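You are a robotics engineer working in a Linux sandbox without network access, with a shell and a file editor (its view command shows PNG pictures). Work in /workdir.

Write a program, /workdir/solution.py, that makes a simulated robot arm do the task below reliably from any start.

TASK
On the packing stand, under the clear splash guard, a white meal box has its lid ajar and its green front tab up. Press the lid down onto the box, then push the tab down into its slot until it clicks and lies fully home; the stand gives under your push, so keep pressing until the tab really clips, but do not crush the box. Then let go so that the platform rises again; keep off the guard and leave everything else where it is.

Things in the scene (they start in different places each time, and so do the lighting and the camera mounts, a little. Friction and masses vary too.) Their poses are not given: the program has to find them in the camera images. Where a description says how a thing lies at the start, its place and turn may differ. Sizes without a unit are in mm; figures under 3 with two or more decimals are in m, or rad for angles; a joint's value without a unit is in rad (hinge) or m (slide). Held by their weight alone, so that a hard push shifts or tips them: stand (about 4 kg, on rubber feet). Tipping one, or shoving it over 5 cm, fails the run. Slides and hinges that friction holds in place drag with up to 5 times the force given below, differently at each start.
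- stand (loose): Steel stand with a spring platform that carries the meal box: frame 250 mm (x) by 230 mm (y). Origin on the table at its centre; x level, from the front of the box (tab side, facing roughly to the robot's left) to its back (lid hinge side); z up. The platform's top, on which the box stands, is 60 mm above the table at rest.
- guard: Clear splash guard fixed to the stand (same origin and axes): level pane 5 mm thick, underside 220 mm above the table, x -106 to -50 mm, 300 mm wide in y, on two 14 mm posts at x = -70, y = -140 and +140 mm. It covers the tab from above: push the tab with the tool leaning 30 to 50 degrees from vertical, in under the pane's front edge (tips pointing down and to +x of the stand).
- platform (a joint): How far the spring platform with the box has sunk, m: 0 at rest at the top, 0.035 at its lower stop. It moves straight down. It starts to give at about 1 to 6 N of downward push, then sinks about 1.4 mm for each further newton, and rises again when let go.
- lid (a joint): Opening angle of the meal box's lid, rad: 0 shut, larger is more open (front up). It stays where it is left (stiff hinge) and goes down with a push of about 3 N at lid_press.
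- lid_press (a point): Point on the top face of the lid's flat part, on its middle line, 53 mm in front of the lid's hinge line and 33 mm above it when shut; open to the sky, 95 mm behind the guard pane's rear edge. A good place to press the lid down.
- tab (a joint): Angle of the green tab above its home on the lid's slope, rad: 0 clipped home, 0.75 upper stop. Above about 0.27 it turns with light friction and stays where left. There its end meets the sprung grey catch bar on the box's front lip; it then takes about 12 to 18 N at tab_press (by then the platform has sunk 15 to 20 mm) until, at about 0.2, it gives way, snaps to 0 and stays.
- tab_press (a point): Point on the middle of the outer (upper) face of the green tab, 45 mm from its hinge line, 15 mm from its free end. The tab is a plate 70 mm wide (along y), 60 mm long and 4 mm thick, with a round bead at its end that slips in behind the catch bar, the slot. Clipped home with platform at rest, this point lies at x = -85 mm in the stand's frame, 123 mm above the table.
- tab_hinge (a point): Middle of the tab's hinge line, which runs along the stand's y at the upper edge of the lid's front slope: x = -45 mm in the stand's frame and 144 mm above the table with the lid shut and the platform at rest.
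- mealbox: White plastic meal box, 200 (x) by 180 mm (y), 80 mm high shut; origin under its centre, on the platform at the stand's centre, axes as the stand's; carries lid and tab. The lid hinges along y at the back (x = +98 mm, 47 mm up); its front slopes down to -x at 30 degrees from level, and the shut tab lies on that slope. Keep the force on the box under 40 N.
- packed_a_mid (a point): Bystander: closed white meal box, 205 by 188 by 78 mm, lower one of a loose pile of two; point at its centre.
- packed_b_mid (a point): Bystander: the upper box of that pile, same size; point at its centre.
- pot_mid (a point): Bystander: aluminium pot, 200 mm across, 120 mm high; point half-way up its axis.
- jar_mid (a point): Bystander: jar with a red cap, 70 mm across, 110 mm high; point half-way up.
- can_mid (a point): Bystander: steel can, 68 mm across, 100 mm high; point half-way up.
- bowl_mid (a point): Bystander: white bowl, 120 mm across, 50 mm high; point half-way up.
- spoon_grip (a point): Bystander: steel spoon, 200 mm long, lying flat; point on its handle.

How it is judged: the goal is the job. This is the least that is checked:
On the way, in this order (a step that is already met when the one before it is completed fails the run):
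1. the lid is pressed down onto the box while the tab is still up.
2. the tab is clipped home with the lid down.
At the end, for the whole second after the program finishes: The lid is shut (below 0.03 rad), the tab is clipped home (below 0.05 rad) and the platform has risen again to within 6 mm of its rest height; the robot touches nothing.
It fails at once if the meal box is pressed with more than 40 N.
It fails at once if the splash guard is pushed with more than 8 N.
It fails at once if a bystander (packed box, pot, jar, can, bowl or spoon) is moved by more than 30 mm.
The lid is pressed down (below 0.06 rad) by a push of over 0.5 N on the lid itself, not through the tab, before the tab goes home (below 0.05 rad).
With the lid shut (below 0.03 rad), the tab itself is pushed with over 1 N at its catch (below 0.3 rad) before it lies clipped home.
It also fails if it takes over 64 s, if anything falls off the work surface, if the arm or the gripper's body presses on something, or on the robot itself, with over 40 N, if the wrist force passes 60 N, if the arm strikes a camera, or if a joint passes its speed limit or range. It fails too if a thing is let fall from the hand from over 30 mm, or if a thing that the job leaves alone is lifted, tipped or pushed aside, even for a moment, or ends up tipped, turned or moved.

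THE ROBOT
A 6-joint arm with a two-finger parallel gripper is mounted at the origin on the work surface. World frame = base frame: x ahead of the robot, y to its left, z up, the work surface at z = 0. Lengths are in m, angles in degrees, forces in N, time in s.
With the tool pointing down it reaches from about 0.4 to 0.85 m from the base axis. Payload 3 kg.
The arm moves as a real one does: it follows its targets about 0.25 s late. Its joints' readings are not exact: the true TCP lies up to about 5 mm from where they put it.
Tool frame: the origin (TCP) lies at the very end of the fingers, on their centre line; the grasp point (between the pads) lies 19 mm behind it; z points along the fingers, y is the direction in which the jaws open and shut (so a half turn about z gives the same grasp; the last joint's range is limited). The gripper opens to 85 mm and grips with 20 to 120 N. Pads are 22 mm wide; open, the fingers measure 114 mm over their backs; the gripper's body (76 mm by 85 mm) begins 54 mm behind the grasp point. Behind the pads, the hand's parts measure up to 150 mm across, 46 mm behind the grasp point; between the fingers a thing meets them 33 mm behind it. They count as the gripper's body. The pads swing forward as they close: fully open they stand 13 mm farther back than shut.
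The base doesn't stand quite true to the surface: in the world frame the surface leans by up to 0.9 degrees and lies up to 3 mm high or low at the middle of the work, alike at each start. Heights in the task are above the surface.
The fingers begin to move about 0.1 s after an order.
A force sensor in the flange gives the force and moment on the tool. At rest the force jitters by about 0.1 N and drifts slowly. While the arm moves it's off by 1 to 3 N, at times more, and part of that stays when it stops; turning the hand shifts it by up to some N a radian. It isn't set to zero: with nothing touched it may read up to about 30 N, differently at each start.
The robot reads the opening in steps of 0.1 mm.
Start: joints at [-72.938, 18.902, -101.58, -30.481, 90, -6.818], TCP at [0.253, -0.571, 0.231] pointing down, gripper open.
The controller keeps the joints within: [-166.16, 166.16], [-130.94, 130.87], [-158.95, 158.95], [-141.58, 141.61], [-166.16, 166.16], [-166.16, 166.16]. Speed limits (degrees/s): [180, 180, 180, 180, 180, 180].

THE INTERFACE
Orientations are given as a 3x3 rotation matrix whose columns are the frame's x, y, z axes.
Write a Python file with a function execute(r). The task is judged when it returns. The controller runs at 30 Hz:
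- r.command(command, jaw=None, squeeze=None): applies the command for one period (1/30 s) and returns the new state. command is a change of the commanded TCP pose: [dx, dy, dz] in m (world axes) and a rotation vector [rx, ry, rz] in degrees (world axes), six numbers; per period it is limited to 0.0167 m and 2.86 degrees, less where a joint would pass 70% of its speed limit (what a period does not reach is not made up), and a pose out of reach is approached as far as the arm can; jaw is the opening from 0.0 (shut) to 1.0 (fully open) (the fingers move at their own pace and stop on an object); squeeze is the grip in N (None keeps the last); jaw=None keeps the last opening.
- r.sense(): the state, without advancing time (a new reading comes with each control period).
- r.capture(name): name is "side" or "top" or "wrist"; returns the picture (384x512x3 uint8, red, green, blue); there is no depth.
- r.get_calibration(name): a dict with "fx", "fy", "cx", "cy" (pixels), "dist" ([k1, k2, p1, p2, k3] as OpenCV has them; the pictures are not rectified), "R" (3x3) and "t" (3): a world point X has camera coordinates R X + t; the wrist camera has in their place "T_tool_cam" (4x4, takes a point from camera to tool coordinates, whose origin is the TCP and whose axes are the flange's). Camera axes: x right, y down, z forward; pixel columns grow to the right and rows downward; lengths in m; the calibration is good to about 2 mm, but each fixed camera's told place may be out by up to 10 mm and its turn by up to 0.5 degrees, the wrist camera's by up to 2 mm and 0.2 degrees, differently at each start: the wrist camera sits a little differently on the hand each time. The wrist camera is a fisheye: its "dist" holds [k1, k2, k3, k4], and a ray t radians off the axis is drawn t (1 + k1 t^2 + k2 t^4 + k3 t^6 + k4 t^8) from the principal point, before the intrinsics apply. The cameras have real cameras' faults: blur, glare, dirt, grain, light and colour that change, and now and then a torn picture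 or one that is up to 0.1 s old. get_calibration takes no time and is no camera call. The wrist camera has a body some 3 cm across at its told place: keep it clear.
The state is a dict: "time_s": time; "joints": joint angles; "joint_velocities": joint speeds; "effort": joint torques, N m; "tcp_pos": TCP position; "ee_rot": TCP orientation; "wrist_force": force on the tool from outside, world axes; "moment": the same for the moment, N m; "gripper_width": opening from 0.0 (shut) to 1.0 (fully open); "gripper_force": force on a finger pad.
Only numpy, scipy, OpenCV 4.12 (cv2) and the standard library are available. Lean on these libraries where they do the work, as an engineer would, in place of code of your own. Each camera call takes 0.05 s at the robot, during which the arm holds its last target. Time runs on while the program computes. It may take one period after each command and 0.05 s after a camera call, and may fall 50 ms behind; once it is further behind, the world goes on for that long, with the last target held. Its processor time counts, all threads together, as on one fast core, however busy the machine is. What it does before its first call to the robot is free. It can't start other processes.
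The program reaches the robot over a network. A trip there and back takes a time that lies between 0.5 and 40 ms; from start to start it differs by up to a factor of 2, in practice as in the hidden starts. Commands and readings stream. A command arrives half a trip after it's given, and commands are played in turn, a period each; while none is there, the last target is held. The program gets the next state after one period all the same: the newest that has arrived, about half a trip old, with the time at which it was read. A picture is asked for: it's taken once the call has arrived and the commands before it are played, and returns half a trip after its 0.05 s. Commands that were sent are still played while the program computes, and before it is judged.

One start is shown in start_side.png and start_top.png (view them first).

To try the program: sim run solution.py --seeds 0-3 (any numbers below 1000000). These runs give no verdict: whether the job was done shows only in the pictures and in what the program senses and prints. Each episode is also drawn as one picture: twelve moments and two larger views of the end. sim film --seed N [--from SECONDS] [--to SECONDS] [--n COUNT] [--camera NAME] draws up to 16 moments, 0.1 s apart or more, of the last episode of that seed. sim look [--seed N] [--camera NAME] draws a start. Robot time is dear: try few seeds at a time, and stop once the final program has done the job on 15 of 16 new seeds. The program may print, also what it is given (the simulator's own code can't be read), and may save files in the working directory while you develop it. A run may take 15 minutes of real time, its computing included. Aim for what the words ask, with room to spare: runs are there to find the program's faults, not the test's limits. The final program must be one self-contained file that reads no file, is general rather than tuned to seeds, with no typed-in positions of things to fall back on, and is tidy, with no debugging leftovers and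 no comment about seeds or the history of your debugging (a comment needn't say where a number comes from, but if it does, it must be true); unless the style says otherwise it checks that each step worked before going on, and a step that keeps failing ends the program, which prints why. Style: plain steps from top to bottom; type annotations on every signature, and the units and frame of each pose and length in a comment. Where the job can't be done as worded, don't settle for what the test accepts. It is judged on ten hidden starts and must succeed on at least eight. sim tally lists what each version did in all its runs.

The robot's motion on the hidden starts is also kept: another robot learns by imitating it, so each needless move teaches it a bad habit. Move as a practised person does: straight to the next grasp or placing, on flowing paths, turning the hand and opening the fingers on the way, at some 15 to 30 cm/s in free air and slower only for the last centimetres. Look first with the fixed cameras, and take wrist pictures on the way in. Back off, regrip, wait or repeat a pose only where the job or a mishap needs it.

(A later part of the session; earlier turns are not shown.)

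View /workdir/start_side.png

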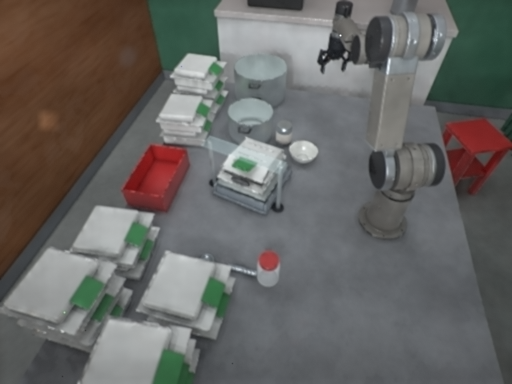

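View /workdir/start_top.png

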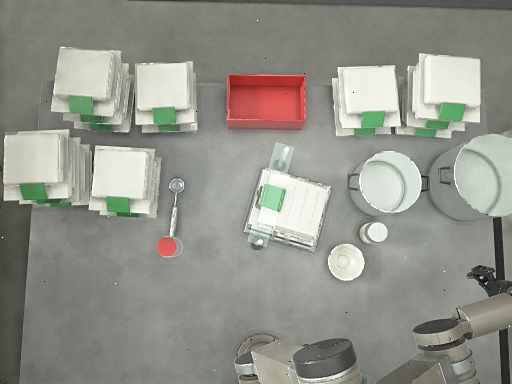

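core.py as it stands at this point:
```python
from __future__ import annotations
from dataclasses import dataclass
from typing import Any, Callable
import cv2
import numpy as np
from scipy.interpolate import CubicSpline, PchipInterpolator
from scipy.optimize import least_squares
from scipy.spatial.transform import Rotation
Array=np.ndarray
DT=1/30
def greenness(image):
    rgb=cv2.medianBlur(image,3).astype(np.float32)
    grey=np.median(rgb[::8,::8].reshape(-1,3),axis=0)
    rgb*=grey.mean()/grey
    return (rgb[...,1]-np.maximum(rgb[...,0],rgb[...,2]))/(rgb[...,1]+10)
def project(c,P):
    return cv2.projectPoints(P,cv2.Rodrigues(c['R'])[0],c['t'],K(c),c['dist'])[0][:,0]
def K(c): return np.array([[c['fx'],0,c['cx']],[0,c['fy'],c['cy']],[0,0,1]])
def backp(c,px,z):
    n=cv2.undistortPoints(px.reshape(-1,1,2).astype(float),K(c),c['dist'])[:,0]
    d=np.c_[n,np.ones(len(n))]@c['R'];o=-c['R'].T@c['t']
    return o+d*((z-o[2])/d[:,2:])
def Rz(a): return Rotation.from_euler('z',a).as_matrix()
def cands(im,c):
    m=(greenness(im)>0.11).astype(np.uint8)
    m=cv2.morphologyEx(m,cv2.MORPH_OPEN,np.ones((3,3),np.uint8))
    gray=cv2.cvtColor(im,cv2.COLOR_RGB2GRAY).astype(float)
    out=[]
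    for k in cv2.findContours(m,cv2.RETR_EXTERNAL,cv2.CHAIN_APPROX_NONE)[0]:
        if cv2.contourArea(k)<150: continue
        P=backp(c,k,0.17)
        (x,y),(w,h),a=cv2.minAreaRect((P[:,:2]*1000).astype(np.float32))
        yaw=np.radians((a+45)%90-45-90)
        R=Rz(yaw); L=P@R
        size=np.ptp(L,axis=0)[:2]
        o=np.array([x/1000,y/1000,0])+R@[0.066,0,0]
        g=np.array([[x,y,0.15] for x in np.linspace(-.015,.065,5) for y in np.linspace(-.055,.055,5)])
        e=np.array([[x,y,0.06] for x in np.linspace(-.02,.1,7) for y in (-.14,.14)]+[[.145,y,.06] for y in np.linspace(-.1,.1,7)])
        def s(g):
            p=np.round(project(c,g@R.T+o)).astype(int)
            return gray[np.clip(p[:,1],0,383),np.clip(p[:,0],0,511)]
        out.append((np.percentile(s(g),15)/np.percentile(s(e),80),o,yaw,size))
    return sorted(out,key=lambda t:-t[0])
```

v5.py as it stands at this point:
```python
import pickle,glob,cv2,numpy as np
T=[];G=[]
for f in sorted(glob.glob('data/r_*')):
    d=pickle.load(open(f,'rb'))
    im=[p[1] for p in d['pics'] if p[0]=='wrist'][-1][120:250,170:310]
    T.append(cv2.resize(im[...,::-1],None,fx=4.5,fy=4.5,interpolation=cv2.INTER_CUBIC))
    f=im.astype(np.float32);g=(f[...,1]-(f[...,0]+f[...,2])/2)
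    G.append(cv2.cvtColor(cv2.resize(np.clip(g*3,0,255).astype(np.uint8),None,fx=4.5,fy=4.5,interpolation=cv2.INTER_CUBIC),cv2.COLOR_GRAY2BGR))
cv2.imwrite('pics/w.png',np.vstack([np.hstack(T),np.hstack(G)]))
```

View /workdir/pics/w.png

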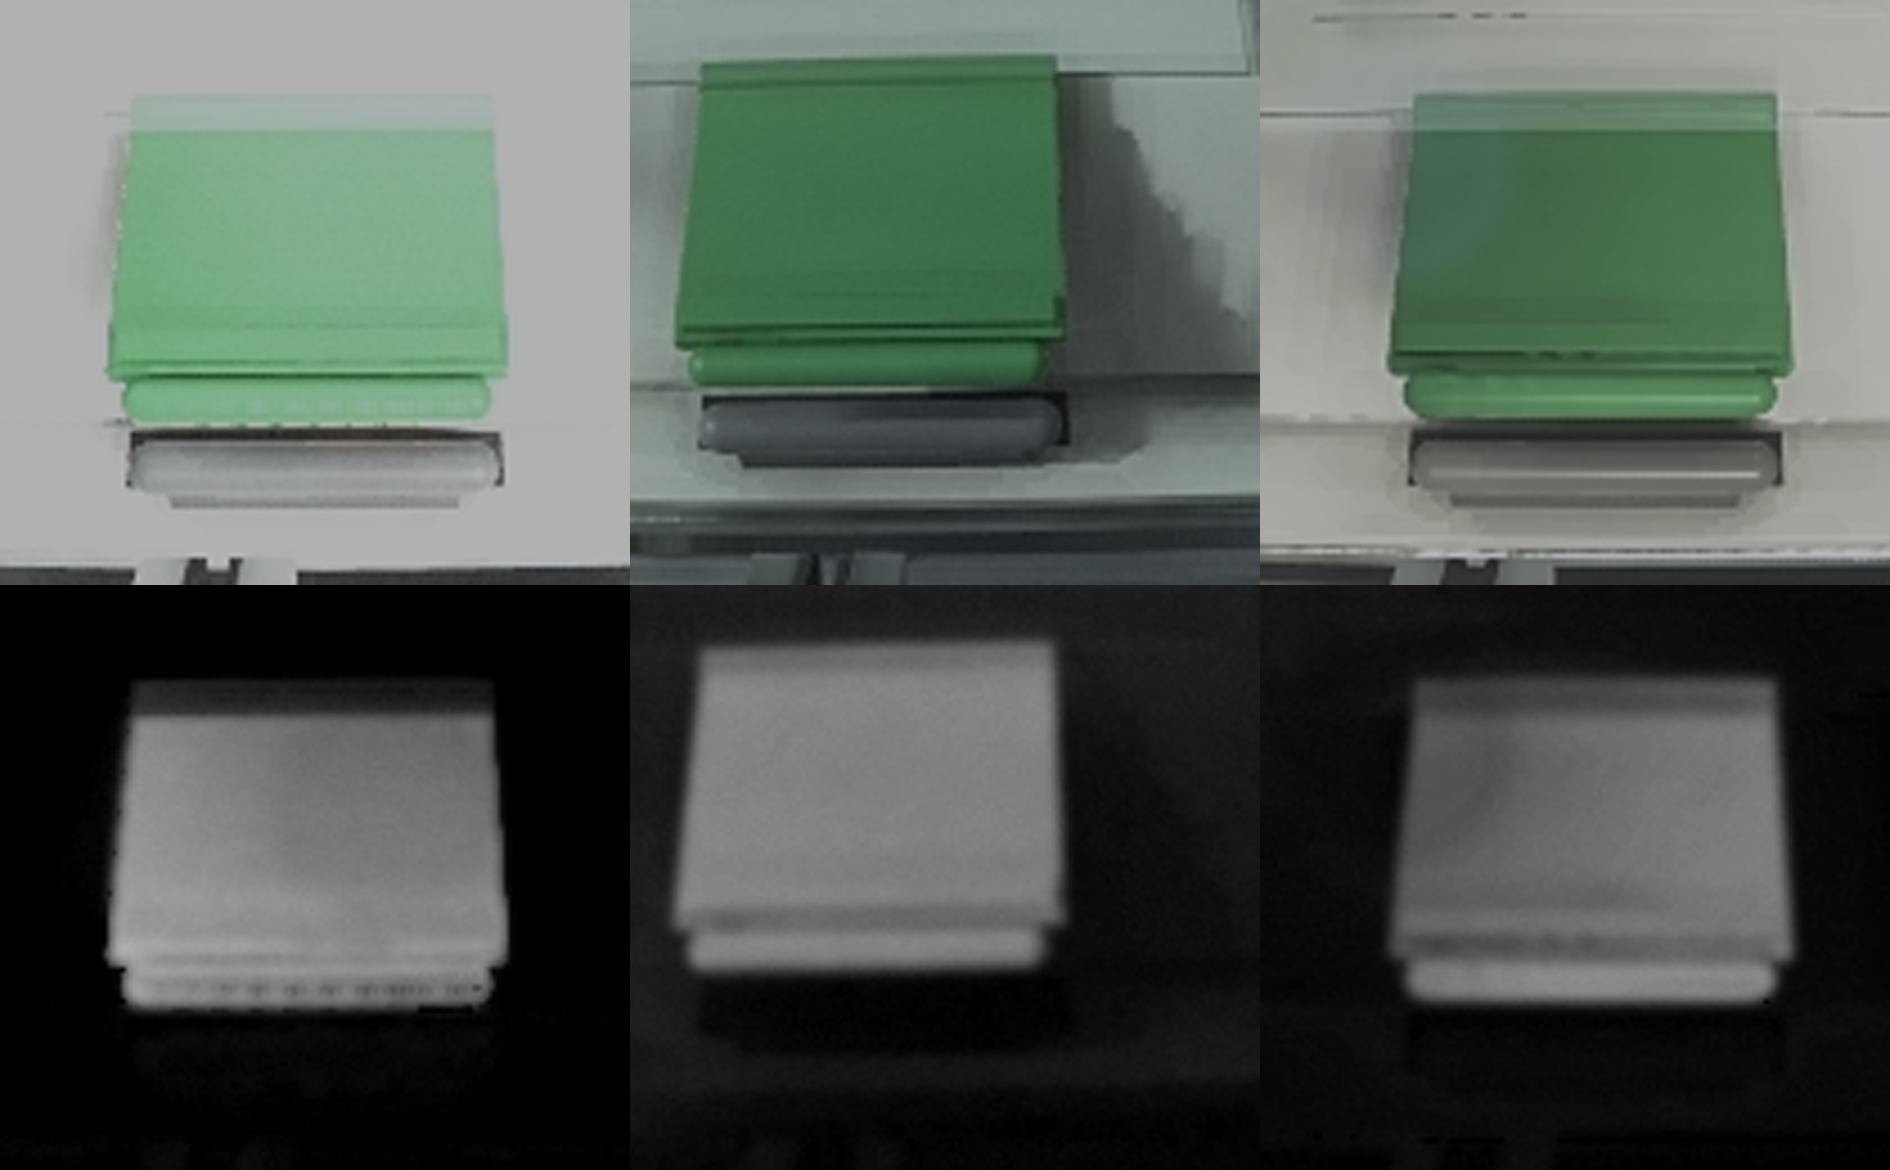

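```bash
cd /workdir; cat > fit.py <<'E'
def tab_model(kr=.003,kn=0.,L=.060,br=.004,bx=.062,bn=-.003,bh=.029):
    a=np.linspace(0,2*np.pi,16,endpoint=False); ring=np.c_[np.cos(a),0*a,np.sin(a)]
    P=[]
    for s in(-1,1):
        P+=[[[-L,s*.035,.002],[-L,s*.035,-.002]],ring*kr+[0,s*.035,kn]]
        for e in (0,.6,1.2): P.append(ring*br*np.cos(e)+[-bx,s*(bh+br*np.sin(e)),bn])
    return np.vstack(P)
TAB=tab_model()
A=np.linspace(0,2*np.pi,32,endpoint=False);DIRS=np.array([np.cos(A),np.sin(A)])
class View:
    def __init__(s,im,c,st=None):
        s.im=im;s.K=K(c);s.d=np.array(c['dist'],float);s.fish='T_tool_cam' in c
        if s.fish:
            T=np.eye(4);T[:3,:3]=st['ee_rot'];T[:3,3]=st['tcp_pos'];T=np.linalg.inv(T@c['T_tool_cam']);s.R=T[:3,:3];s.t=T[:3,3]
        else: s.R=c['R'];s.t=c['t']
    def ideal(s,P):
        C=P@s.R.T+s.t;return C[:,:2]/C[:,2:]
    def undist(s,px):
        return (cv2.fisheye if s.fish else cv2).undistortPoints(px.reshape(-1,1,2).astype(float),s.K,s.d)[:,0]
    def pix(s,P):
        return (cv2.fisheye if s.fish else cv2).projectPoints(P.reshape(-1,1,3),cv2.Rodrigues(s.R)[0],s.t,s.K,s.d)[0][:,0]
def outlines(v,minarea):
    g=greenness(v.im)
    m=cv2.morphologyEx((g>0.1).astype(np.uint8),cv2.MORPH_OPEN,np.ones((3,3),np.uint8))
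    n,lab,stats,cen=cv2.connectedComponentsWithStats(m)
    return [(stats[i],cen[i]) for i in range(1,n) if stats[i,4]>minarea]
def refine(v,box,pad=12,Z=3):
    x0,y0=max(box[0]-pad,0),max(box[1]-pad,0)
    roi=cv2.medianBlur(v.im,3)[y0:box[1]+box[3]+pad,x0:box[0]+box[2]+pad].astype(np.float32)
    rim=np.vstack([roi[0],roi[-1],roi[:,0],roi[:,-1]]);w=np.median(rim/(rim.mean(1,keepdims=True)+1),0)
    roi/=w
    g=roi[...,1]-(roi[...,0]+roi[...,2])/2
    level=np.percentile(g,85)
    g=cv2.resize(cv2.GaussianBlur(g,(0,0),.6),None,fx=Z,fy=Z,interpolation=cv2.INTER_LINEAR)
    m=((g>.5*cv2.dilate(g,np.ones((5*Z,5*Z),np.uint8)))&(g>.22*level)).astype(np.uint8)
    m=cv2.morphologyEx(m,cv2.MORPH_OPEN,np.ones((Z*2+1,Z*2+1),np.uint8))
    m=cv2.morphologyEx(m,cv2.MORPH_CLOSE,np.ones((Z*4+1,Z*4+1),np.uint8))
    k=max(cv2.findContours(m,cv2.RETR_EXTERNAL,cv2.CHAIN_APPROX_SIMPLE)[0],key=cv2.contourArea)
    return (cv2.convexHull(k)[:,0]+.5)/Z-.5+[x0,y0]
def place(p,M=None):
    return (TAB if M is None else M)@Rotation.from_euler('ZY',p[3:5]).as_matrix().T+p[:3]
def resid(v,sup,p,M=None): return ((v.ideal(place(p,M))@DIRS).max(0)-sup)*v.K[0,0]
def fit(v,hull,p0,sig):
    sup=(v.undist(hull)@DIRS).max(0)
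    r=least_squares(lambda p:np.r_[resid(v,sup,p),(p-p0)/sig],p0,x_scale=[.01,.01,.01,.1,.1],loss='soft_l1',max_nfev=30)
    return r.x,np.sqrt(np.mean(r.fun[:32]**2))
def wrist_tab(v,p0):
    c=v.pix(place(p0).mean(0,keepdims=True))[0]
    box,_=min(outlines(v,1000),key=lambda b:np.linalg.norm(b[1]-c))
    h=refine(v,box)
    return (*fit(v,h,p0,np.array([.1,.1,.1,1,1])),h)
E
cat > v6.py <<'E'
import pickle,glob,time
exec(open('core.py').read().replace('from __future__ import annotations','')+open('fit.py').read())
np.set_printoptions(precision=1,suppress=True,linewidth=150)
T=[]
for f in sorted(glob.glob('data/r_*')):
    d=pickle.load(open(f,'rb'));o,yaw=d['notes']['o'],d['notes']['yaw']
    p0=np.r_[o+Rz(yaw)@[-.045,0,.144],yaw,0]
    for n,im,a,b,i in d['pics']:
        if n!='wrist':continue
        v=View(im,d['cal']['wrist'],b);t=time.time()
        p,e,h=wrist_tab(v,p0);t=time.time()-t
        print((p[:3]-o)@Rz(yaw)*1e3,np.degrees(p[3:]-p0[3:]),round(e,2),round(t,3))
    big=cv2.resize(im[...,::-1],None,fx=4,fy=4,interpolation=cv2.INTER_CUBIC)
    cv2.polylines(big,[np.int32(h*4+1.5)],True,(0,0,255));cv2.polylines(big,[cv2.convexHull(np.int32(v.pix(place(p))*4+1.5))],True,(255,0,0))
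    T.append(big[480:1000,680:1240])
cv2.imwrite('pics/w.png',np.hstack(T))
E
python3 v6.py
```

View /workdir/pics/w.png

```text
[-38.8  -3.  125.3] [0.6 8.2] 0.9 0.045
[-33.9  -2.3 136.8] [1.1 0.4] 1.03 0.02
[-32.6  -2.2 135.3] [1.3 2.1] 1.57 0.016
[-28.4  10.1 136.9] [ 1.1 -4.6] 0.45 0.02
[-25.8  10.4 140.9] [ 1.1 -3.1] 0.39 0.02
[-25.3  10.1 141.6] [ 1.1 -2.9] 0.45 0.02
[-36.9  -7.7 136.4] [ 0.3 -3.3] 0.53 0.016
[-33.8  -7.5 140.1] [0.5 1. ] 0.42 0.014
[-33.4  -7.8 140.9] [0.4 1.8] 0.33 0.013
```

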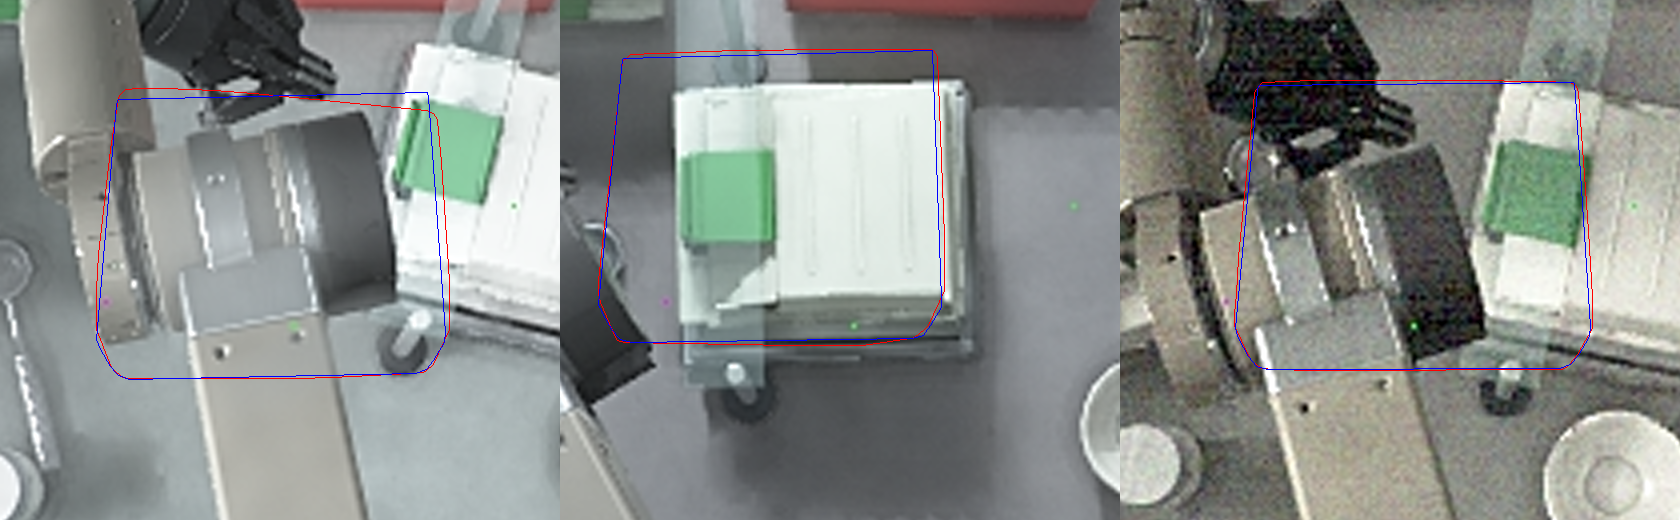

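```bash
cd /workdir; mkdir -p old; mv data/r_* old/; cat > ex2_main.py <<'E'
def execute(r):
    arm=Arm(r)
    _,o,yaw,_=cands(r.capture('top'),r.get_calibration('top'))[0]
    r.capture('side')
    r.notes.update(o=o,yaw=yaw)
    def P(x,z,lean=0.,y=0.,t=0.): return np.r_[o+Rz(yaw)@[x/1e3,y/1e3,z/1e3],yaw+np.radians(t),np.radians(lean)]
    def force(): return arm.state['wrist_force']
    def press(slant,stop,v=0.035):
        F=[];d=np.r_[Rz(yaw)@[slant,0,-1],0,0]*v*DT
        a=len(r.log)
        for i in range(90):
            arm.step(arm.pose+d); F.append(force())
            if i>6:
                f=F[-1]-np.mean(F[:6],0)
                if f[2]>stop or np.linalg.norm(f)>27: break
        arm.hold(6)
        for i in range(10): arm.step(arm.pose+[0,0,.06*DT,0,0])
        return a,len(r.log)
    arm.go([P(95,270),P(53,255),P(53,165)],v1=0.04)
    r.notes['lid']=press(-.3,11)
    arm.go([P(38,200),P(30,275,5),P(-70,275,30),P(-160,270,48),P(-170,195,48)])
    def survey():
        for y,t in((75,-40),(-75,40)):
            arm.go([P(-180,230,48,y/2,t/2),P(-165,215,48,y,t)]);arm.hold(20);r.capture('wrist')
        arm.go([P(-190,215,48),P(-170,195,48)])
    survey()
    arm.hold(20)
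    v=View(r.capture('wrist'),r.get_calibration('wrist'),r.sense())
    p,e,_=wrist_tab(v,np.r_[P(-45,144)[:3],yaw,0])
    print((p[:3]-o)@Rz(yaw)*1e3,np.degrees(p[3]-yaw),np.degrees(p[4]),e)
    if e>1.2: return
    yaw=p[3];o=p[:3]-Rz(yaw)@[-.045,0,.144]
    x=-45-48*np.cos(p[4])+7.4;z=144+48*np.sin(p[4])+2+8.2
    arm.go([P(x-20,z+24,48),P(x-2,z+8,48)],v=.15,v1=.035)
    r.notes['tab']=press(.05,21);r.notes.update(o2=o,yaw2=yaw)
    arm.go([P(-90,150,48),P(-170,195,48)],v=.15)
    arm.hold(20);r.capture('wrist')
    survey()
E
cat core.py motion.py fit.py ex2_main.py rec.py > ex2.py; sim run ex2.py --seeds 1-2
cat > v7.py <<'E'
import pickle,glob,cv2,numpy as np,sys
from core import Rz
np.set_printoptions(precision=1,suppress=True,linewidth=150)
T=[]
for f in sorted(glob.glob('data/r_*')):
    d=pickle.load(open(f,'rb'));N=d['notes'];o,R=N['o2'],Rz(N['yaw2'])
    for k in('lid','tab'):
        a,b=N[k];F0=np.mean([s['wrist_force'] for _,s in d['log'][a:a+6]],0);print(k)
        for i in range(a,b+14,1 if k=='tab' else 2):
            s=d['log'][i][1];print(i,(s['tcp_pos']-o)@R*1e3,(s['wrist_force']-F0)@R)
    W=[p[1][...,::-1] for p in d['pics'] if p[0]=='wrist']
    T+=[np.hstack(W[:3]),np.hstack(W[4:]+W[3:4])]
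cv2.imwrite('pics/w.png',np.vstack(T))
E
python3 v7.py
```

View /workdir/pics/w.png

```text
seed 1: ran (23.24 s, 0.06 s of it while the program computed)
  peaks (forces smoothed over 0.04 s; joint_speed as a share of its limit): {'wrist_N': 26.9, 'joint_speed': 0.7}
  printed:
    [-26.10758174  10.02378558 142.81973383] 1.1421816124644444 -1.3209543207162857 0.6847611891802645
    /workdir/data/r_1799216143080227852.pkl
seed 2: ran (22.58 s)
  peaks (forces smoothed over 0.04 s; joint_speed as a share of its limit): {'wrist_N': 21.65, 'joint_speed': 0.69}
  printed:
    [-33.62574038  -8.16314623 141.24116564] -0.15235144642761606 3.3848374448713368 0.367635812626664
    /workdir/data/r_1799216141370295227.pkl
seed 1 drawn, picture: /workdir/pics/film_13_1.png
seed 2 drawn, picture: /workdir/pics/film_13_2.png
2 run
lid
79 [ 49.6   8.1 200.1] [ 0.1  0.7 -0.7]
81 [ 46.9   8.7 191.2] [-0.2  0.2  0. ]
83 [ 45.1   9.  184.2] [-0.7  0.   0.2]
85 [ 43.7   9.2 178.6] [0.6 1.4 1.2]
87 [ 42.5   9.2 173.4] [0.8 0.2 1.3]
89 [ 41.5   9.  168.9] [0.4 0.6 0.6]
91 [ 40.6   8.9 165.1] [0.7 0.4 1.1]
93 [ 39.6   8.8 161.7] [0.8 0.5 0.5]
95 [ 38.8   8.7 158.8] [0.6 1.2 1.5]
97 [ 38.1   8.6 156. ] [0.5 1.2 1.3]
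99 [ 37.3   8.5 153.4] [0.2 0.9 1.2]
101 [ 36.5   8.5 150.9] [0.5 1.2 1.4]
103 [ 36.2   8.7 148.6] [ 3.5 -0.7  5.6]
105 [ 35.8   8.7 146.3] [ 7.  -1.4  5.5]
107 [ 35.3   8.9 144.1] [ 8.3 -2.2  7.1]
109 [ 34.6   8.9 141.8] [ 5.9 -2.6  8.2]
111 [ 33.8   8.9 139.5] [ 5.3 -2.6  9.2]
113 [ 33.1   8.9 137.2] [ 3.7 -3.1  9.6]
115 [ 32.2   8.9 134.9] [ 2.9 -3.3  9.3]
117 [ 31.4   8.9 132.5] [ 2.8 -3.4  9.6]
119 [ 31.3   8.9 130.3] [ 9.7 -6.4 12.2]
121 [ 31.2   8.9 128. ] [11.4 -7.4 13.8]
123 [ 30.9   9.1 126.2] [13.6 -5.7 14.3]
125 [ 30.8   9.2 125. ] [12.9 -6.  14.8]
127 [ 30.7   9.2 124.2] [14.  -6.5 15.7]
129 [ 30.6   9.2 124. ] [14.  -5.5 16.1]
131 [ 30.7   9.2 124. ] [14.3 -5.3 16.3]
133 [ 30.6   9.  124.6] [13.3  3.3 14.4]
135 [ 30.2   8.2 126.5] [ 6.8 11.5 13.9]
137 [ 29.7   7.1 128.7] [ 5.3 10.3 11.3]
139 [ 29.4   6.8 131.4] [4.6 8.3 9.7]
141 [ 29.2   6.5 134.2] [3.5 7.4 6.8]
143 [ 28.9   6.  137.6] [2.7 3.3 4.3]
145 [ 28.4   5.4 142.5] [ 0.7  0.3 -0.9]
147 [ 27.7   5.3 150. ] [ 0.8  0.2 -0.6]
tab
373 [-111.2   -4.3  171.3] [0.1 0.2 0.4]
374 [-107.4   -4.5  169.5] [-0.4 -0.2  0.5]
375 [-104.1   -4.8  167.9] [-0.7  0.   0. ]
376 [-101.2   -5.   166.3] [-0.2 -0.4 -0.6]
377 [-98.8  -5.2 164.9] [ 0.8 -0.4 -0.2]
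378 [-96.8  -5.3 163.7] [ 0.4  0.8 -0.1]
379 [-95.2  -5.3 162.9] [0.5 0.3 0.2]
380 [-93.9  -5.3 162.2] [0.2 0.  0.1]
381 [-92.8  -5.3 161.7] [ 0.4  0.6 -0.2]
382 [-92.   -5.2 161.2] [0.4 0.1 0. ]
383 [-91.4  -5.1 160.9] [ 0.4 -0.1  0.3]
384 [-90.9  -5.  160.6] [0.6 0.  0.1]
385 [-90.6  -4.8 160.4] [0.9 0.1 0.5]
386 [-90.3  -4.7 159.7] [-1.7 -0.6  2.8]
387 [-90.2  -4.7 158.7] [-3.2 -0.9  3.6]
388 [-90.2  -4.8 157.4] [-3.6  0.2  3.3]
389 [-90.1  -4.8 156. ] [-2.9  0.8  2.8]
390 [-89.9  -4.9 154.5] [-2.5  1.1  2.7]
391 [-89.8  -5.  153.1] [-3.   1.2  2.6]
392 [-89.6  -5.1 151.6] [-2.2  0.7  2.7]
393 [-89.3  -5.2 150.1] [-2.6  0.9  3.2]
394 [-89.   -5.2 148.7] [-3.3  1.2  2.9]
395 [-88.9  -5.3 147.3] [-3.2  1.5  2.8]
396 [-88.7  -5.3 145.9] [-3.   1.7  2.4]
397 [-88.5  -5.3 144.7] [-1.6  1.4  1.9]
398 [-88.3  -5.3 143.5] [-2.3  2.2  2.6]
399 [-88.1  -5.3 142.2] [-1.7  2.3  2.7]
400 [-87.9  -5.3 141. ] [-1.3  1.8  4.8]
401 [-87.8  -5.2 139.8] [-2.2  0.4  2.5]
402 [-87.8  -5.2 138.7] [-2.7  1.5  3.9]
403 [-87.8  -5.2 137.6] [-2.7  1.2  5.3]
404 [-87.8  -5.2 136.4] [-2.6  1.1  6. ]
405 [-87.8  -5.1 135.3] [-3.1  0.7  6.5]
406 [-87.8  -5.1 134.1] [-4.  -0.2  7.9]
407 [-87.8  -5.1 133. ] [-4.4  0.2  8.4]
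408 [-87.7  -5.1 131.9] [-4.7 -0.6  9.1]
409 [-87.8  -5.  130.9] [-4.2 -1.1  9.6]
410 [-87.7  -5.  129.7] [-3.8 -1.5 10.5]
411 [-87.7  -5.  128.6] [-4.1 -1.  11.4]
412 [-87.7  -4.9 127.5] [-4.2 -0.6 12.1]
413 [-87.6  -4.9 126.4] [-4.9 -1.7 12. ]
414 [-87.6  -4.8 125.3] [-4.9 -1.2 13.8]
415 [-87.5  -4.8 124.2] [-4.5 -3.1 14.3]
416 [-87.4  -4.7 123.1] [-4.2 -3.4 13.8]
417 [-87.3  -4.7 122. ] [-3.7 -3.3 14.2]
418 [-87.2  -4.7 120.9] [-2.5 -3.6 13.6]
419 [-86.8  -4.7 119.7] [ 0.4 -2.8 12.8]
420 [-86.4  -4.7 118.4] [ 3.4 -0.2  7.1]
421 [-85.7  -4.7 117.2] [ 5.3 -2.2 29.5]
422 [-85.8  -4.3 116.6] [-1.9 -3.5  6.6]
423 [-85.8  -4.5 115.2] [-1.2 -3.4 11.7]
424 [-85.8  -4.5 114.1] [-0.8 -2.5 13.1]
425 [-85.8  -4.4 113.1] [-0.6 -3.9 13. ]
426 [-85.8  -4.4 112.2] [-0.8 -3.7 13.9]
427 [-85.8  -4.4 111.5] [-1.1 -3.7 14.9]
428 [-85.8  -4.4 110.9] [-0.6 -3.5 15.1]
429 [-85.8  -4.4 110.4] [-0.9 -3.2 15.5]
430 [-85.8  -4.4 110.1] [-0.1 -3.3 15. ]
431 [-85.8  -4.4 109.9] [ 0.1 -3.2 14.7]
432 [-85.8  -4.4 109.9] [ 0.2 -3.4 15.3]
433 [-85.8  -4.4 109.9] [ 0.4 -3.5 15.1]
434 [-85.8  -4.4 109.9] [ 0.2 -3.5 14.9]
435 [-85.9  -4.4 110. ] [-0.1 -3.6 15.1]
436 [-85.8  -4.5 110.1] [-1.2 -2.1 13.7]
437 [-85.7  -4.8 110.8] [-3.3 -0.2 13.4]
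438 [-85.5  -5.2 111.8] [-5.4  3.4 13.3]
439 [-85.4  -5.6 113. ] [-7.8  6.3 12.5]
440 [-85.2  -5.9 114.3] [-9.7  9.3 11.7]
441 [-85.1  -6.2 115.6] [-11.4  11.1  10.1]
442 [-85.1  -6.2 117.1] [-11.1   9.7  10. ]
443 [-85.1  -6.2 118.6] [-10.6  10.6   9.4]
444 [-85.1  -6.2 120.1] [-10.9  10.5   7.5]
445 [-85.1  -6.2 121.6] [-9.4  9.1  6.2]
446 [-85.1  -6.2 123.3] [-8.4  8.6  5.5]
447 [-85.1  -6.2 125.1] [-7.   5.5  3.4]
448 [-85.3  -6.1 127.2] [-3.3  4.5  3.2]
449 [-86.   -6.1 129.4] [0.4 0.  1.9]
450 [-87.3  -6.4 131.3] [ 0.2 -0.8 -0.1]
451 [-89.5  -6.6 133.6] [ 1.5 -0.4  0.1]
lid
94 [ 41.9 -13.2 200. ] [-0.3 -0.1 -0.1]
96 [ 39.  -12.1 191. ] [-0.3 -0.6 -0.4]
98 [ 37.1 -11.6 183.7] [0.2 0.7 0.6]
100 [ 35.7 -11.2 177.8] [-0.3  0.1 -0.6]
102 [ 34.5 -11.1 172.5] [ 0.4 -0.5 -0.7]
104 [ 33.6 -11.1 167.9] [ 0.3  0.5 -0.7]
106 [ 32.7 -11.2 163.9] [ 0.4  0.  -0.8]
108 [ 31.9 -11.3 160.6] [-0.8  0.1 -0.5]
110 [ 31.1 -11.4 157.5] [-0.  -0.1 -0.2]
112 [ 30.4 -11.4 154.7] [ 0.  -0.5  0.6]
114 [ 29.6 -11.4 152.1] [ 0.  -0.1 -0.5]
116 [ 28.9 -11.4 149.6] [-0.5 -0.2 -0.1]
118 [ 28.2 -11.2 147.4] [-1.2 -4.3  5.7]
120 [ 27.4 -11.2 145. ] [-1.8 -4.1  6.4]
122 [ 26.6 -11.2 142.7] [-2.1 -4.2  6.5]
124 [ 25.8 -11.2 140.3] [-4.  -5.   7.5]
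126 [ 25.1 -11.2 138.1] [ 0.6 -5.9  9. ]
128 [ 25.  -11.1 135.8] [ 3.9 -7.7  9.9]
130 [ 24.8 -11.  133.6] [ 8.6 -8.2 12.2]
132 [ 24.8 -11.  131.3] [10.  -9.7 13.1]
134 [ 24.5 -10.9 129.2] [11.5 -9.1 14.6]
136 [ 24.5 -10.8 127.5] [ 13.8 -11.2  15. ]
138 [ 24.4 -10.7 126.5] [ 13.3 -10.9  16.4]
140 [ 24.2 -10.7 125.9] [ 14.2 -10.1  16.5]
142 [ 24.1 -10.6 126. ] [13.9 -9.2 17.4]
144 [ 24.1 -10.6 126. ] [14.7 -8.9 16.4]
146 [ 24.1 -11.  127. ] [14.4  7.  15.3]
148 [ 23.7 -11.8 129.1] [ 5.8 11.7 12.7]
150 [ 23.4 -12.3 131.8] [ 7.   9.7 11.9]
152 [ 23.1 -12.6 134.5] [4.3 8.4 9.5]
154 [ 22.8 -13.1 137.3] [4.  6.  7.4]
156 [ 22.4 -13.5 141.1] [2.8 3.4 4.3]
158 [ 21.5 -14.5 146.1] [ 0.7  0.  -1.8]
160 [ 20.5 -14.3 154.5] [ 1.1 -0.  -0.6]
tab
386 [-109.7  -16.7  162.3] [-0.7  0.8 -0.3]
387 [-105.7  -16.5  160.6] [0.1 0.3 0.2]
388 [-102.   -16.3  159.1] [-0.9 -0.6 -0.3]
389 [-98.8 -16.  158. ] [ 0.6  0.4 -0.5]
390 [-96.3 -15.9 157. ] [ 0.5 -0.   0.5]
391 [-94.1 -15.7 156.3] [ 0.4 -0.9  0.4]
392 [-92.5 -15.5 155.8] [ 0.2  0.2 -0.7]
393 [-91.  -15.3 155.4] [ 0.3 -0.1  0.6]
394 [-89.9 -15.1 155.2] [ 0.8 -0.3 -0.1]
395 [-89.  -14.9 154.7] [-0.   0.2  0.6]
396 [-88.4 -14.9 153.7] [-3.4 -0.   4.3]
397 [-88.2 -14.9 152.6] [-4.9 -0.4  3.8]
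398 [-87.9 -14.9 151.4] [-4.5 -0.3  3.5]
399 [-87.5 -15.  150.1] [-4.6  0.6  4.1]
400 [-87.1 -15.1 148.8] [-4.5  1.2  3.6]
401 [-86.8 -15.2 147.3] [-5.   1.5  2.8]
402 [-86.5 -15.3 145.9] [-5.2  1.1  2.9]
403 [-86.2 -15.3 144.6] [-3.9  1.1  3.2]
404 [-86.  -15.4 143.3] [-4.8  1.6  3.1]
405 [-85.7 -15.4 142. ] [-4.8  1.6  4. ]
406 [-85.5 -15.3 140.8] [-5.9  2.2  8.2]
407 [-85.4 -15.2 139.7] [-6.3  0.1  7. ]
408 [-85.5 -15.2 138.6] [-7.1  0.1  8.1]
409 [-85.5 -15.2 137.4] [-7.4 -0.1  9. ]
410 [-85.4 -15.2 136.4] [-7.4 -0.4  9.5]
411 [-85.4 -15.1 135.3] [-7.8 -0.5 10.9]
412 [-85.4 -15.1 134.2] [-7.2 -0.  11.7]
413 [-85.4 -15.1 133.1] [-7.6 -1.2 12.3]
414 [-85.4 -15.  132. ] [-7.  -1.9 12.8]
415 [-85.3 -15.  130.9] [-8.9 -2.8 13.1]
416 [-85.3 -14.9 129.8] [-8.5 -3.1 13.6]
417 [-85.2 -14.9 128.8] [-8.  -3.7 14.1]
418 [-85.2 -14.8 127.7] [-7.3 -3.6 14.6]
419 [-85.1 -14.8 126.6] [-6.9 -3.1 14.5]
420 [-85.1 -14.8 125.5] [-6.5 -3.9 14.5]
421 [-85.  -14.8 124.4] [-4.4 -3.6 15.3]
422 [-84.6 -14.7 123.3] [-2.5 -3.5 13.6]
423 [-84.  -14.8 121.9] [0.2 0.4 4.6]
424 [-83.3 -14.5 121. ] [-4.5 -3.1 15.5]
425 [-83.5 -14.5 119.9] [-4.2 -3.4 14.3]
426 [-83.5 -14.5 118.6] [-3.5 -3.  13.4]
427 [-83.4 -14.5 117.5] [-3.3 -2.8 14.2]
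428 [-83.4 -14.4 116.5] [-3.4 -3.4 15.3]
429 [-83.5 -14.4 115.3] [-3.9 -3.5 15.6]
430 [-83.5 -14.4 114.2] [-2.9 -3.5 16.6]
431 [-83.5 -14.4 113.1] [-3.1 -3.8 17.6]
432 [-83.5 -14.3 112.1] [-3.1 -4.4 18.4]
433 [-83.5 -14.3 110.9] [-2.5 -4.5 18.7]
434 [-83.5 -14.3 109.8] [-2.3 -5.2 19.8]
435 [-83.5 -14.2 108.7] [-1.5 -5.2 20.1]
436 [-83.5 -14.2 107.6] [-1.4 -4.9 21.3]
437 [-83.5 -14.2 106.5] [-0.5 -5.2 21.6]
438 [-83.5 -14.1 105.4] [-3.3 -5.8 22.2]
439 [-83.3 -14.1 104.3] [-4.1 -6.9 23.7]
440 [-83.3 -14.  103.3] [-5.  -7.7 24.2]
441 [-83.3 -14.  102.3] [-5.6 -7.7 24. ]
442 [-83.3 -14.  101.6] [-5.6 -7.7 24. ]
443 [-83.3 -14.  101. ] [-5.9 -7.8 24.2]
444 [-83.3 -14.  100.5] [-6.1 -7.6 24.4]
445 [-83.3 -14.  100. ] [-6.1 -8.2 24.9]
446 [-83.2 -14.   99.9] [-6.  -7.8 24.6]
447 [-83.2 -14.   99.9] [-6.  -7.8 25.6]
448 [-83.3 -14.   99.9] [-5.8 -8.  25.2]
449 [-83.3 -13.9  99.9] [-5.7 -7.7 25.3]
450 [-83.2 -14.   99.9] [-5.8 -7.9 25.5]
451 [-83.2 -13.9 100.2] [-5.7 -7.7 24.1]
452 [-83.2 -14.1 100.8] [-7.3 -6.7 23.9]
453 [-83.1 -14.4 101.8] [-8.  -3.9 23.1]
454 [-83.  -14.7 103. ] [-9.7 -1.9 22.1]
455 [-82.9 -14.9 104.4] [-11.1   0.3  21.4]
456 [-82.8 -15.2 105.8] [-13.    2.7  20.6]
457 [-82.7 -15.4 107.2] [-14.1   5.3  19.5]
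458 [-82.6 -15.7 108.4] [-15.5   7.5  18.8]
459 [-82.5 -15.9 109.7] [-16.9   9.4  16.7]
460 [-82.5 -15.9 111.3] [-15.8   9.2  16.3]
461 [-82.5 -15.9 113.1] [-15.6   8.5  14.9]
462 [-82.6 -15.8 115.1] [-14.5   6.9  14. ]
463 [-82.6 -15.7 117.3] [-13.7   6.5  11.5]
464 [-82.8 -15.5 119.7] [-9.8  6.  11.3]
465 [-83.5 -15.5 122.3] [0.1 5.1 9.9]
466 [-84.4 -15.5 124.8] [3.1 2.3 7. ]
```

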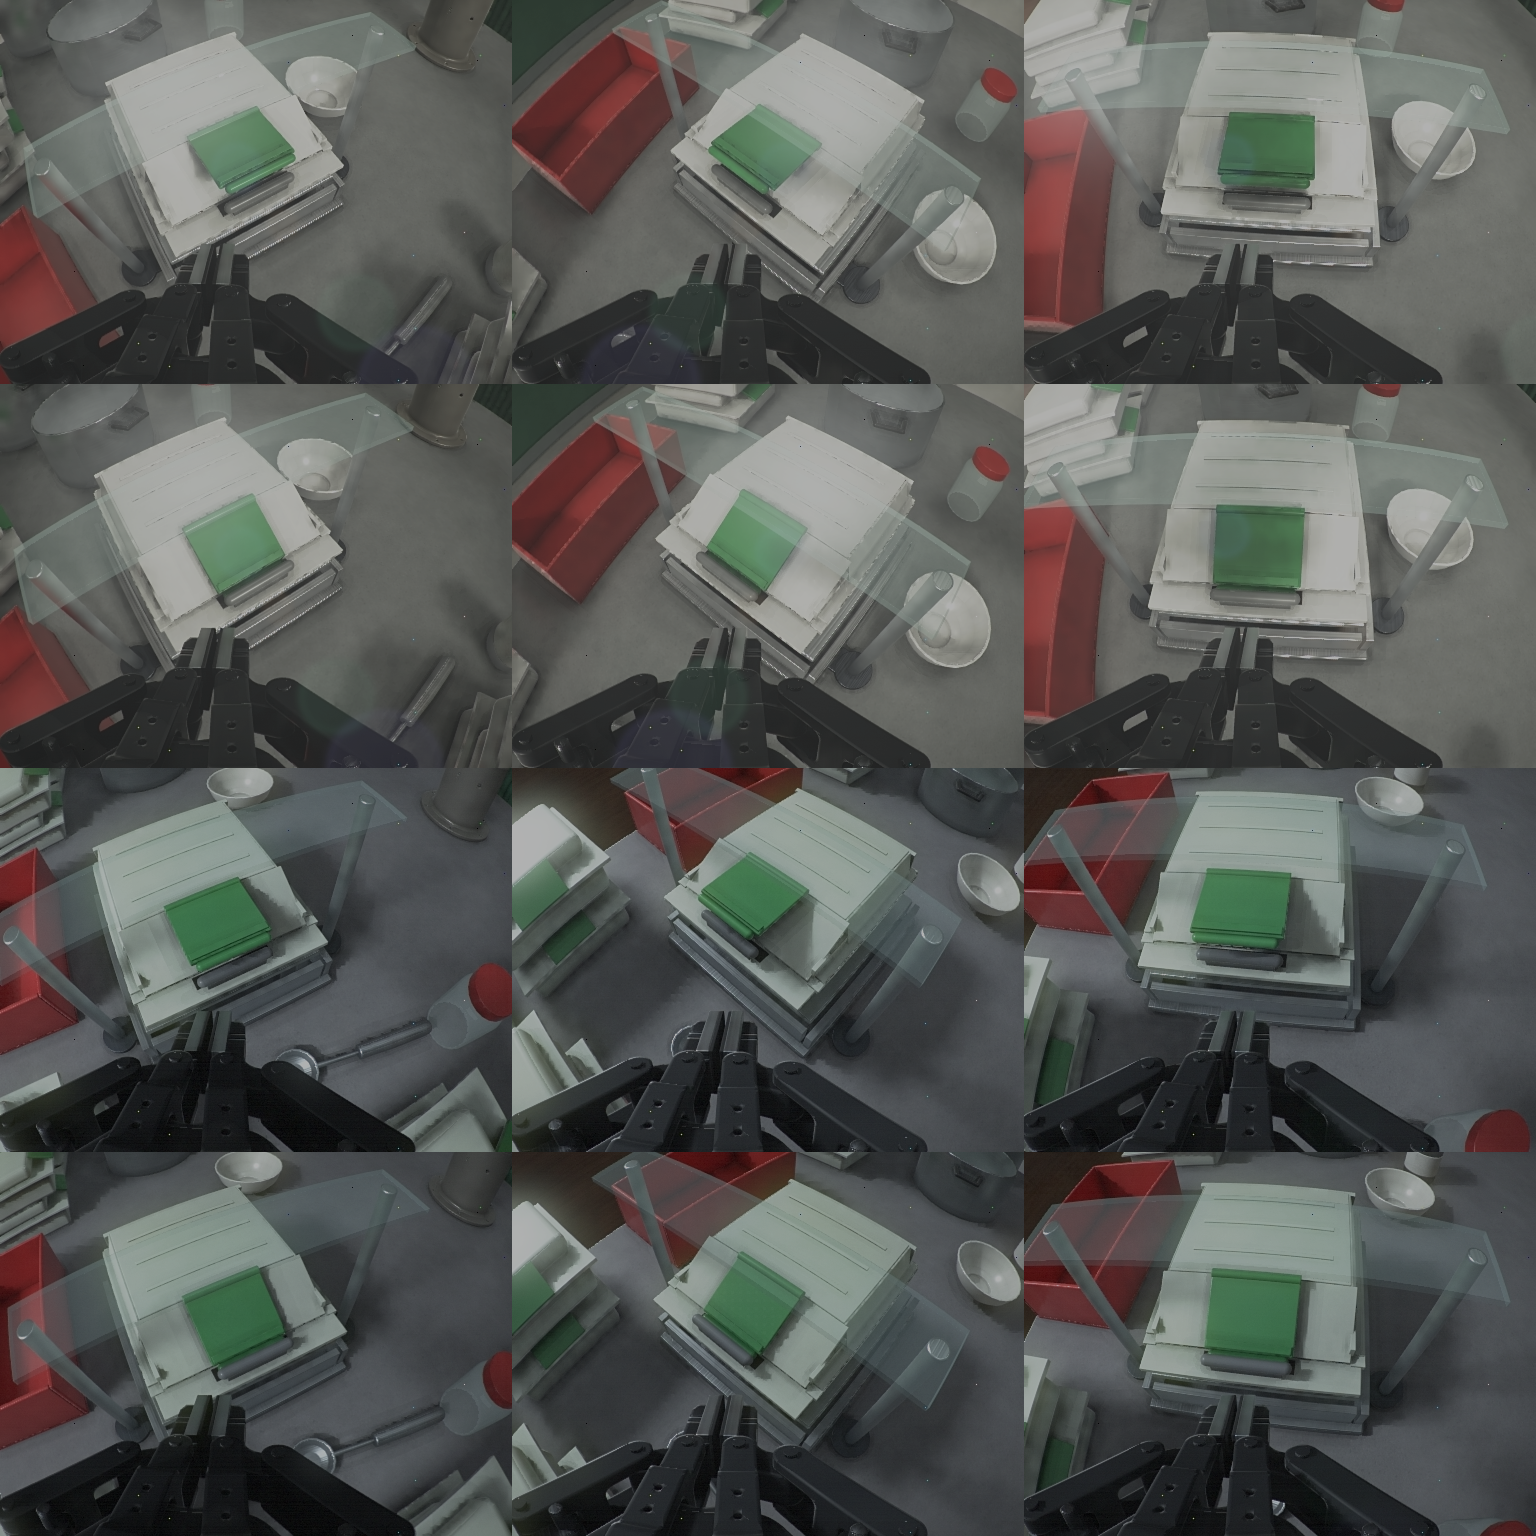

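```bash
cd /workdir; cat > v8.py <<'E'
import pickle,glob,time
exec(open('core.py').read().replace('from __future__ import annotations','')+open('fit.py').read())
np.set_printoptions(precision=1,suppress=True,linewidth=150)
V=[];P0=[];T=[]
for f in sorted(glob.glob('data/r_*')):
    d=pickle.load(open(f,'rb'));o,yaw=d['notes']['o2'],d['notes']['yaw2']
    p0=np.r_[o+Rz(yaw)@[-.045,0,.144],yaw,0];P0.append(p0);V.append([])
    for n,im,a,b,i in d['pics']:
        if n!='wrist':continue
        v=View(im,d['cal']['wrist'],b)
        p,e,h=wrist_tab(v,p0);V[-1].append((v,(v.undist(h)@DIRS).max(0)))
        print((p[:3]-o)@Rz(yaw)*1e3,np.degrees(p[3:]-p0[3:]),round(e,2))
        big=cv2.resize(im[...,::-1],None,fx=3,fy=3,interpolation=cv2.INTER_CUBIC)
        cv2.polylines(big,[np.int32(h*3+1)],True,(0,0,255));cv2.polylines(big,[cv2.convexHull(np.int32(v.pix(place(p))*3+1))],True,(255,0,0))
        c=np.int32(h.mean(0)*3);T.append(big[c[1]-190:c[1]+190,c[0]-200:c[0]+200])
cv2.imwrite('pics/w.png',np.vstack([np.hstack(T[i:i+3]) for i in range(0,12,3)]))
s0=np.array([3,0,60,4,62,-3,29.])
def res(x):
    M=tab_model(*x[:7]/1e3);out=[(x[:7]-s0)/5]
    for j in range(2):
        q=x[7+j*23:7+(j+1)*23];p=P0[j]+np.r_[q[:3]/1e3,np.radians(q[3:5])]
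        for k,(v,sup) in enumerate(V[j]):
            off=q[5+3*k:8+3*k];pp=p.copy();pp[:3]+=off/1e3;out.append(off/1)
            if k>=3:
                pp[4]=-np.pi/6; MM=M[[i for i in range(len(M)) if i%66<18]]
            else: MM=M
            out.append(resid(v,sup,pp,MM))
    return np.concatenate(out)
r=least_squares(res,np.r_[s0,np.zeros(46)],loss='soft_l1')
print(r.x[:7],r.x[7:30],r.x[30:],np.sqrt(np.mean(r.fun**2)),sep='\n')
print(np.sqrt((r.fun[7:].reshape(12,35)[:,3:]**2).mean(1)))
E
python3 v8.py
```

View /workdir/pics/w.png

```text
[-46.3  -1.  145.1] [0.2 3.6] 0.54
[-46.1   1.  144.9] [0.3 3.9] 0.7
[-44.8   0.2 143.8] [0.3 3.1] 0.36
[-45.9   0.2 144.8] [  0.2 -31.1] 0.35
[-44.9  -1.  143.8] [  0.3 -32.4] 0.53
[-44.2   2.6 142.4] [  1.1 -31.3] 0.72
[-44.   -1.3 143.7] [ 0.1 -3.2] 0.44
[-48.   -1.1 145.8] [0.3 0.4] 0.93
[-45.   0. 144.] [ 0.  -1.3] 0.68
[-45.7  -0.1 144.2] [  0.  -31.4] 0.34
[-46.6  -1.  146. ] [ -0.7 -35.3] 0.42
[-47.4  -1.3 145.4] [ -0.6 -30.1] 0.66
[ 7.4  1.4 59.3  3.6 63.2 -0.4 28.6]
[ 0.5  0.6 -7.1  0.2  8.1 -2.2  1.   0.1  2.6 -0.3 -0.7 -0.2  0.   0.2  0.1  0.4  1.1 -2.3 -0.2 -0.1  2.6 -0.9 -0.4]
[ 0.1  1.  -6.7 -0.2  3.8 -1.5 -0.8 -0.1  2.   0.7 -1.3  0.1 -0.6 -0.2  0.   0.1  0.5 -1.6 -0.4  0.6  0.8  1.6  0.1]
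0.8283346490142101
[0.2 0.5 0.4 1.  0.9 1.2 0.5 0.4 0.5 0.8 1.  1.3]
```

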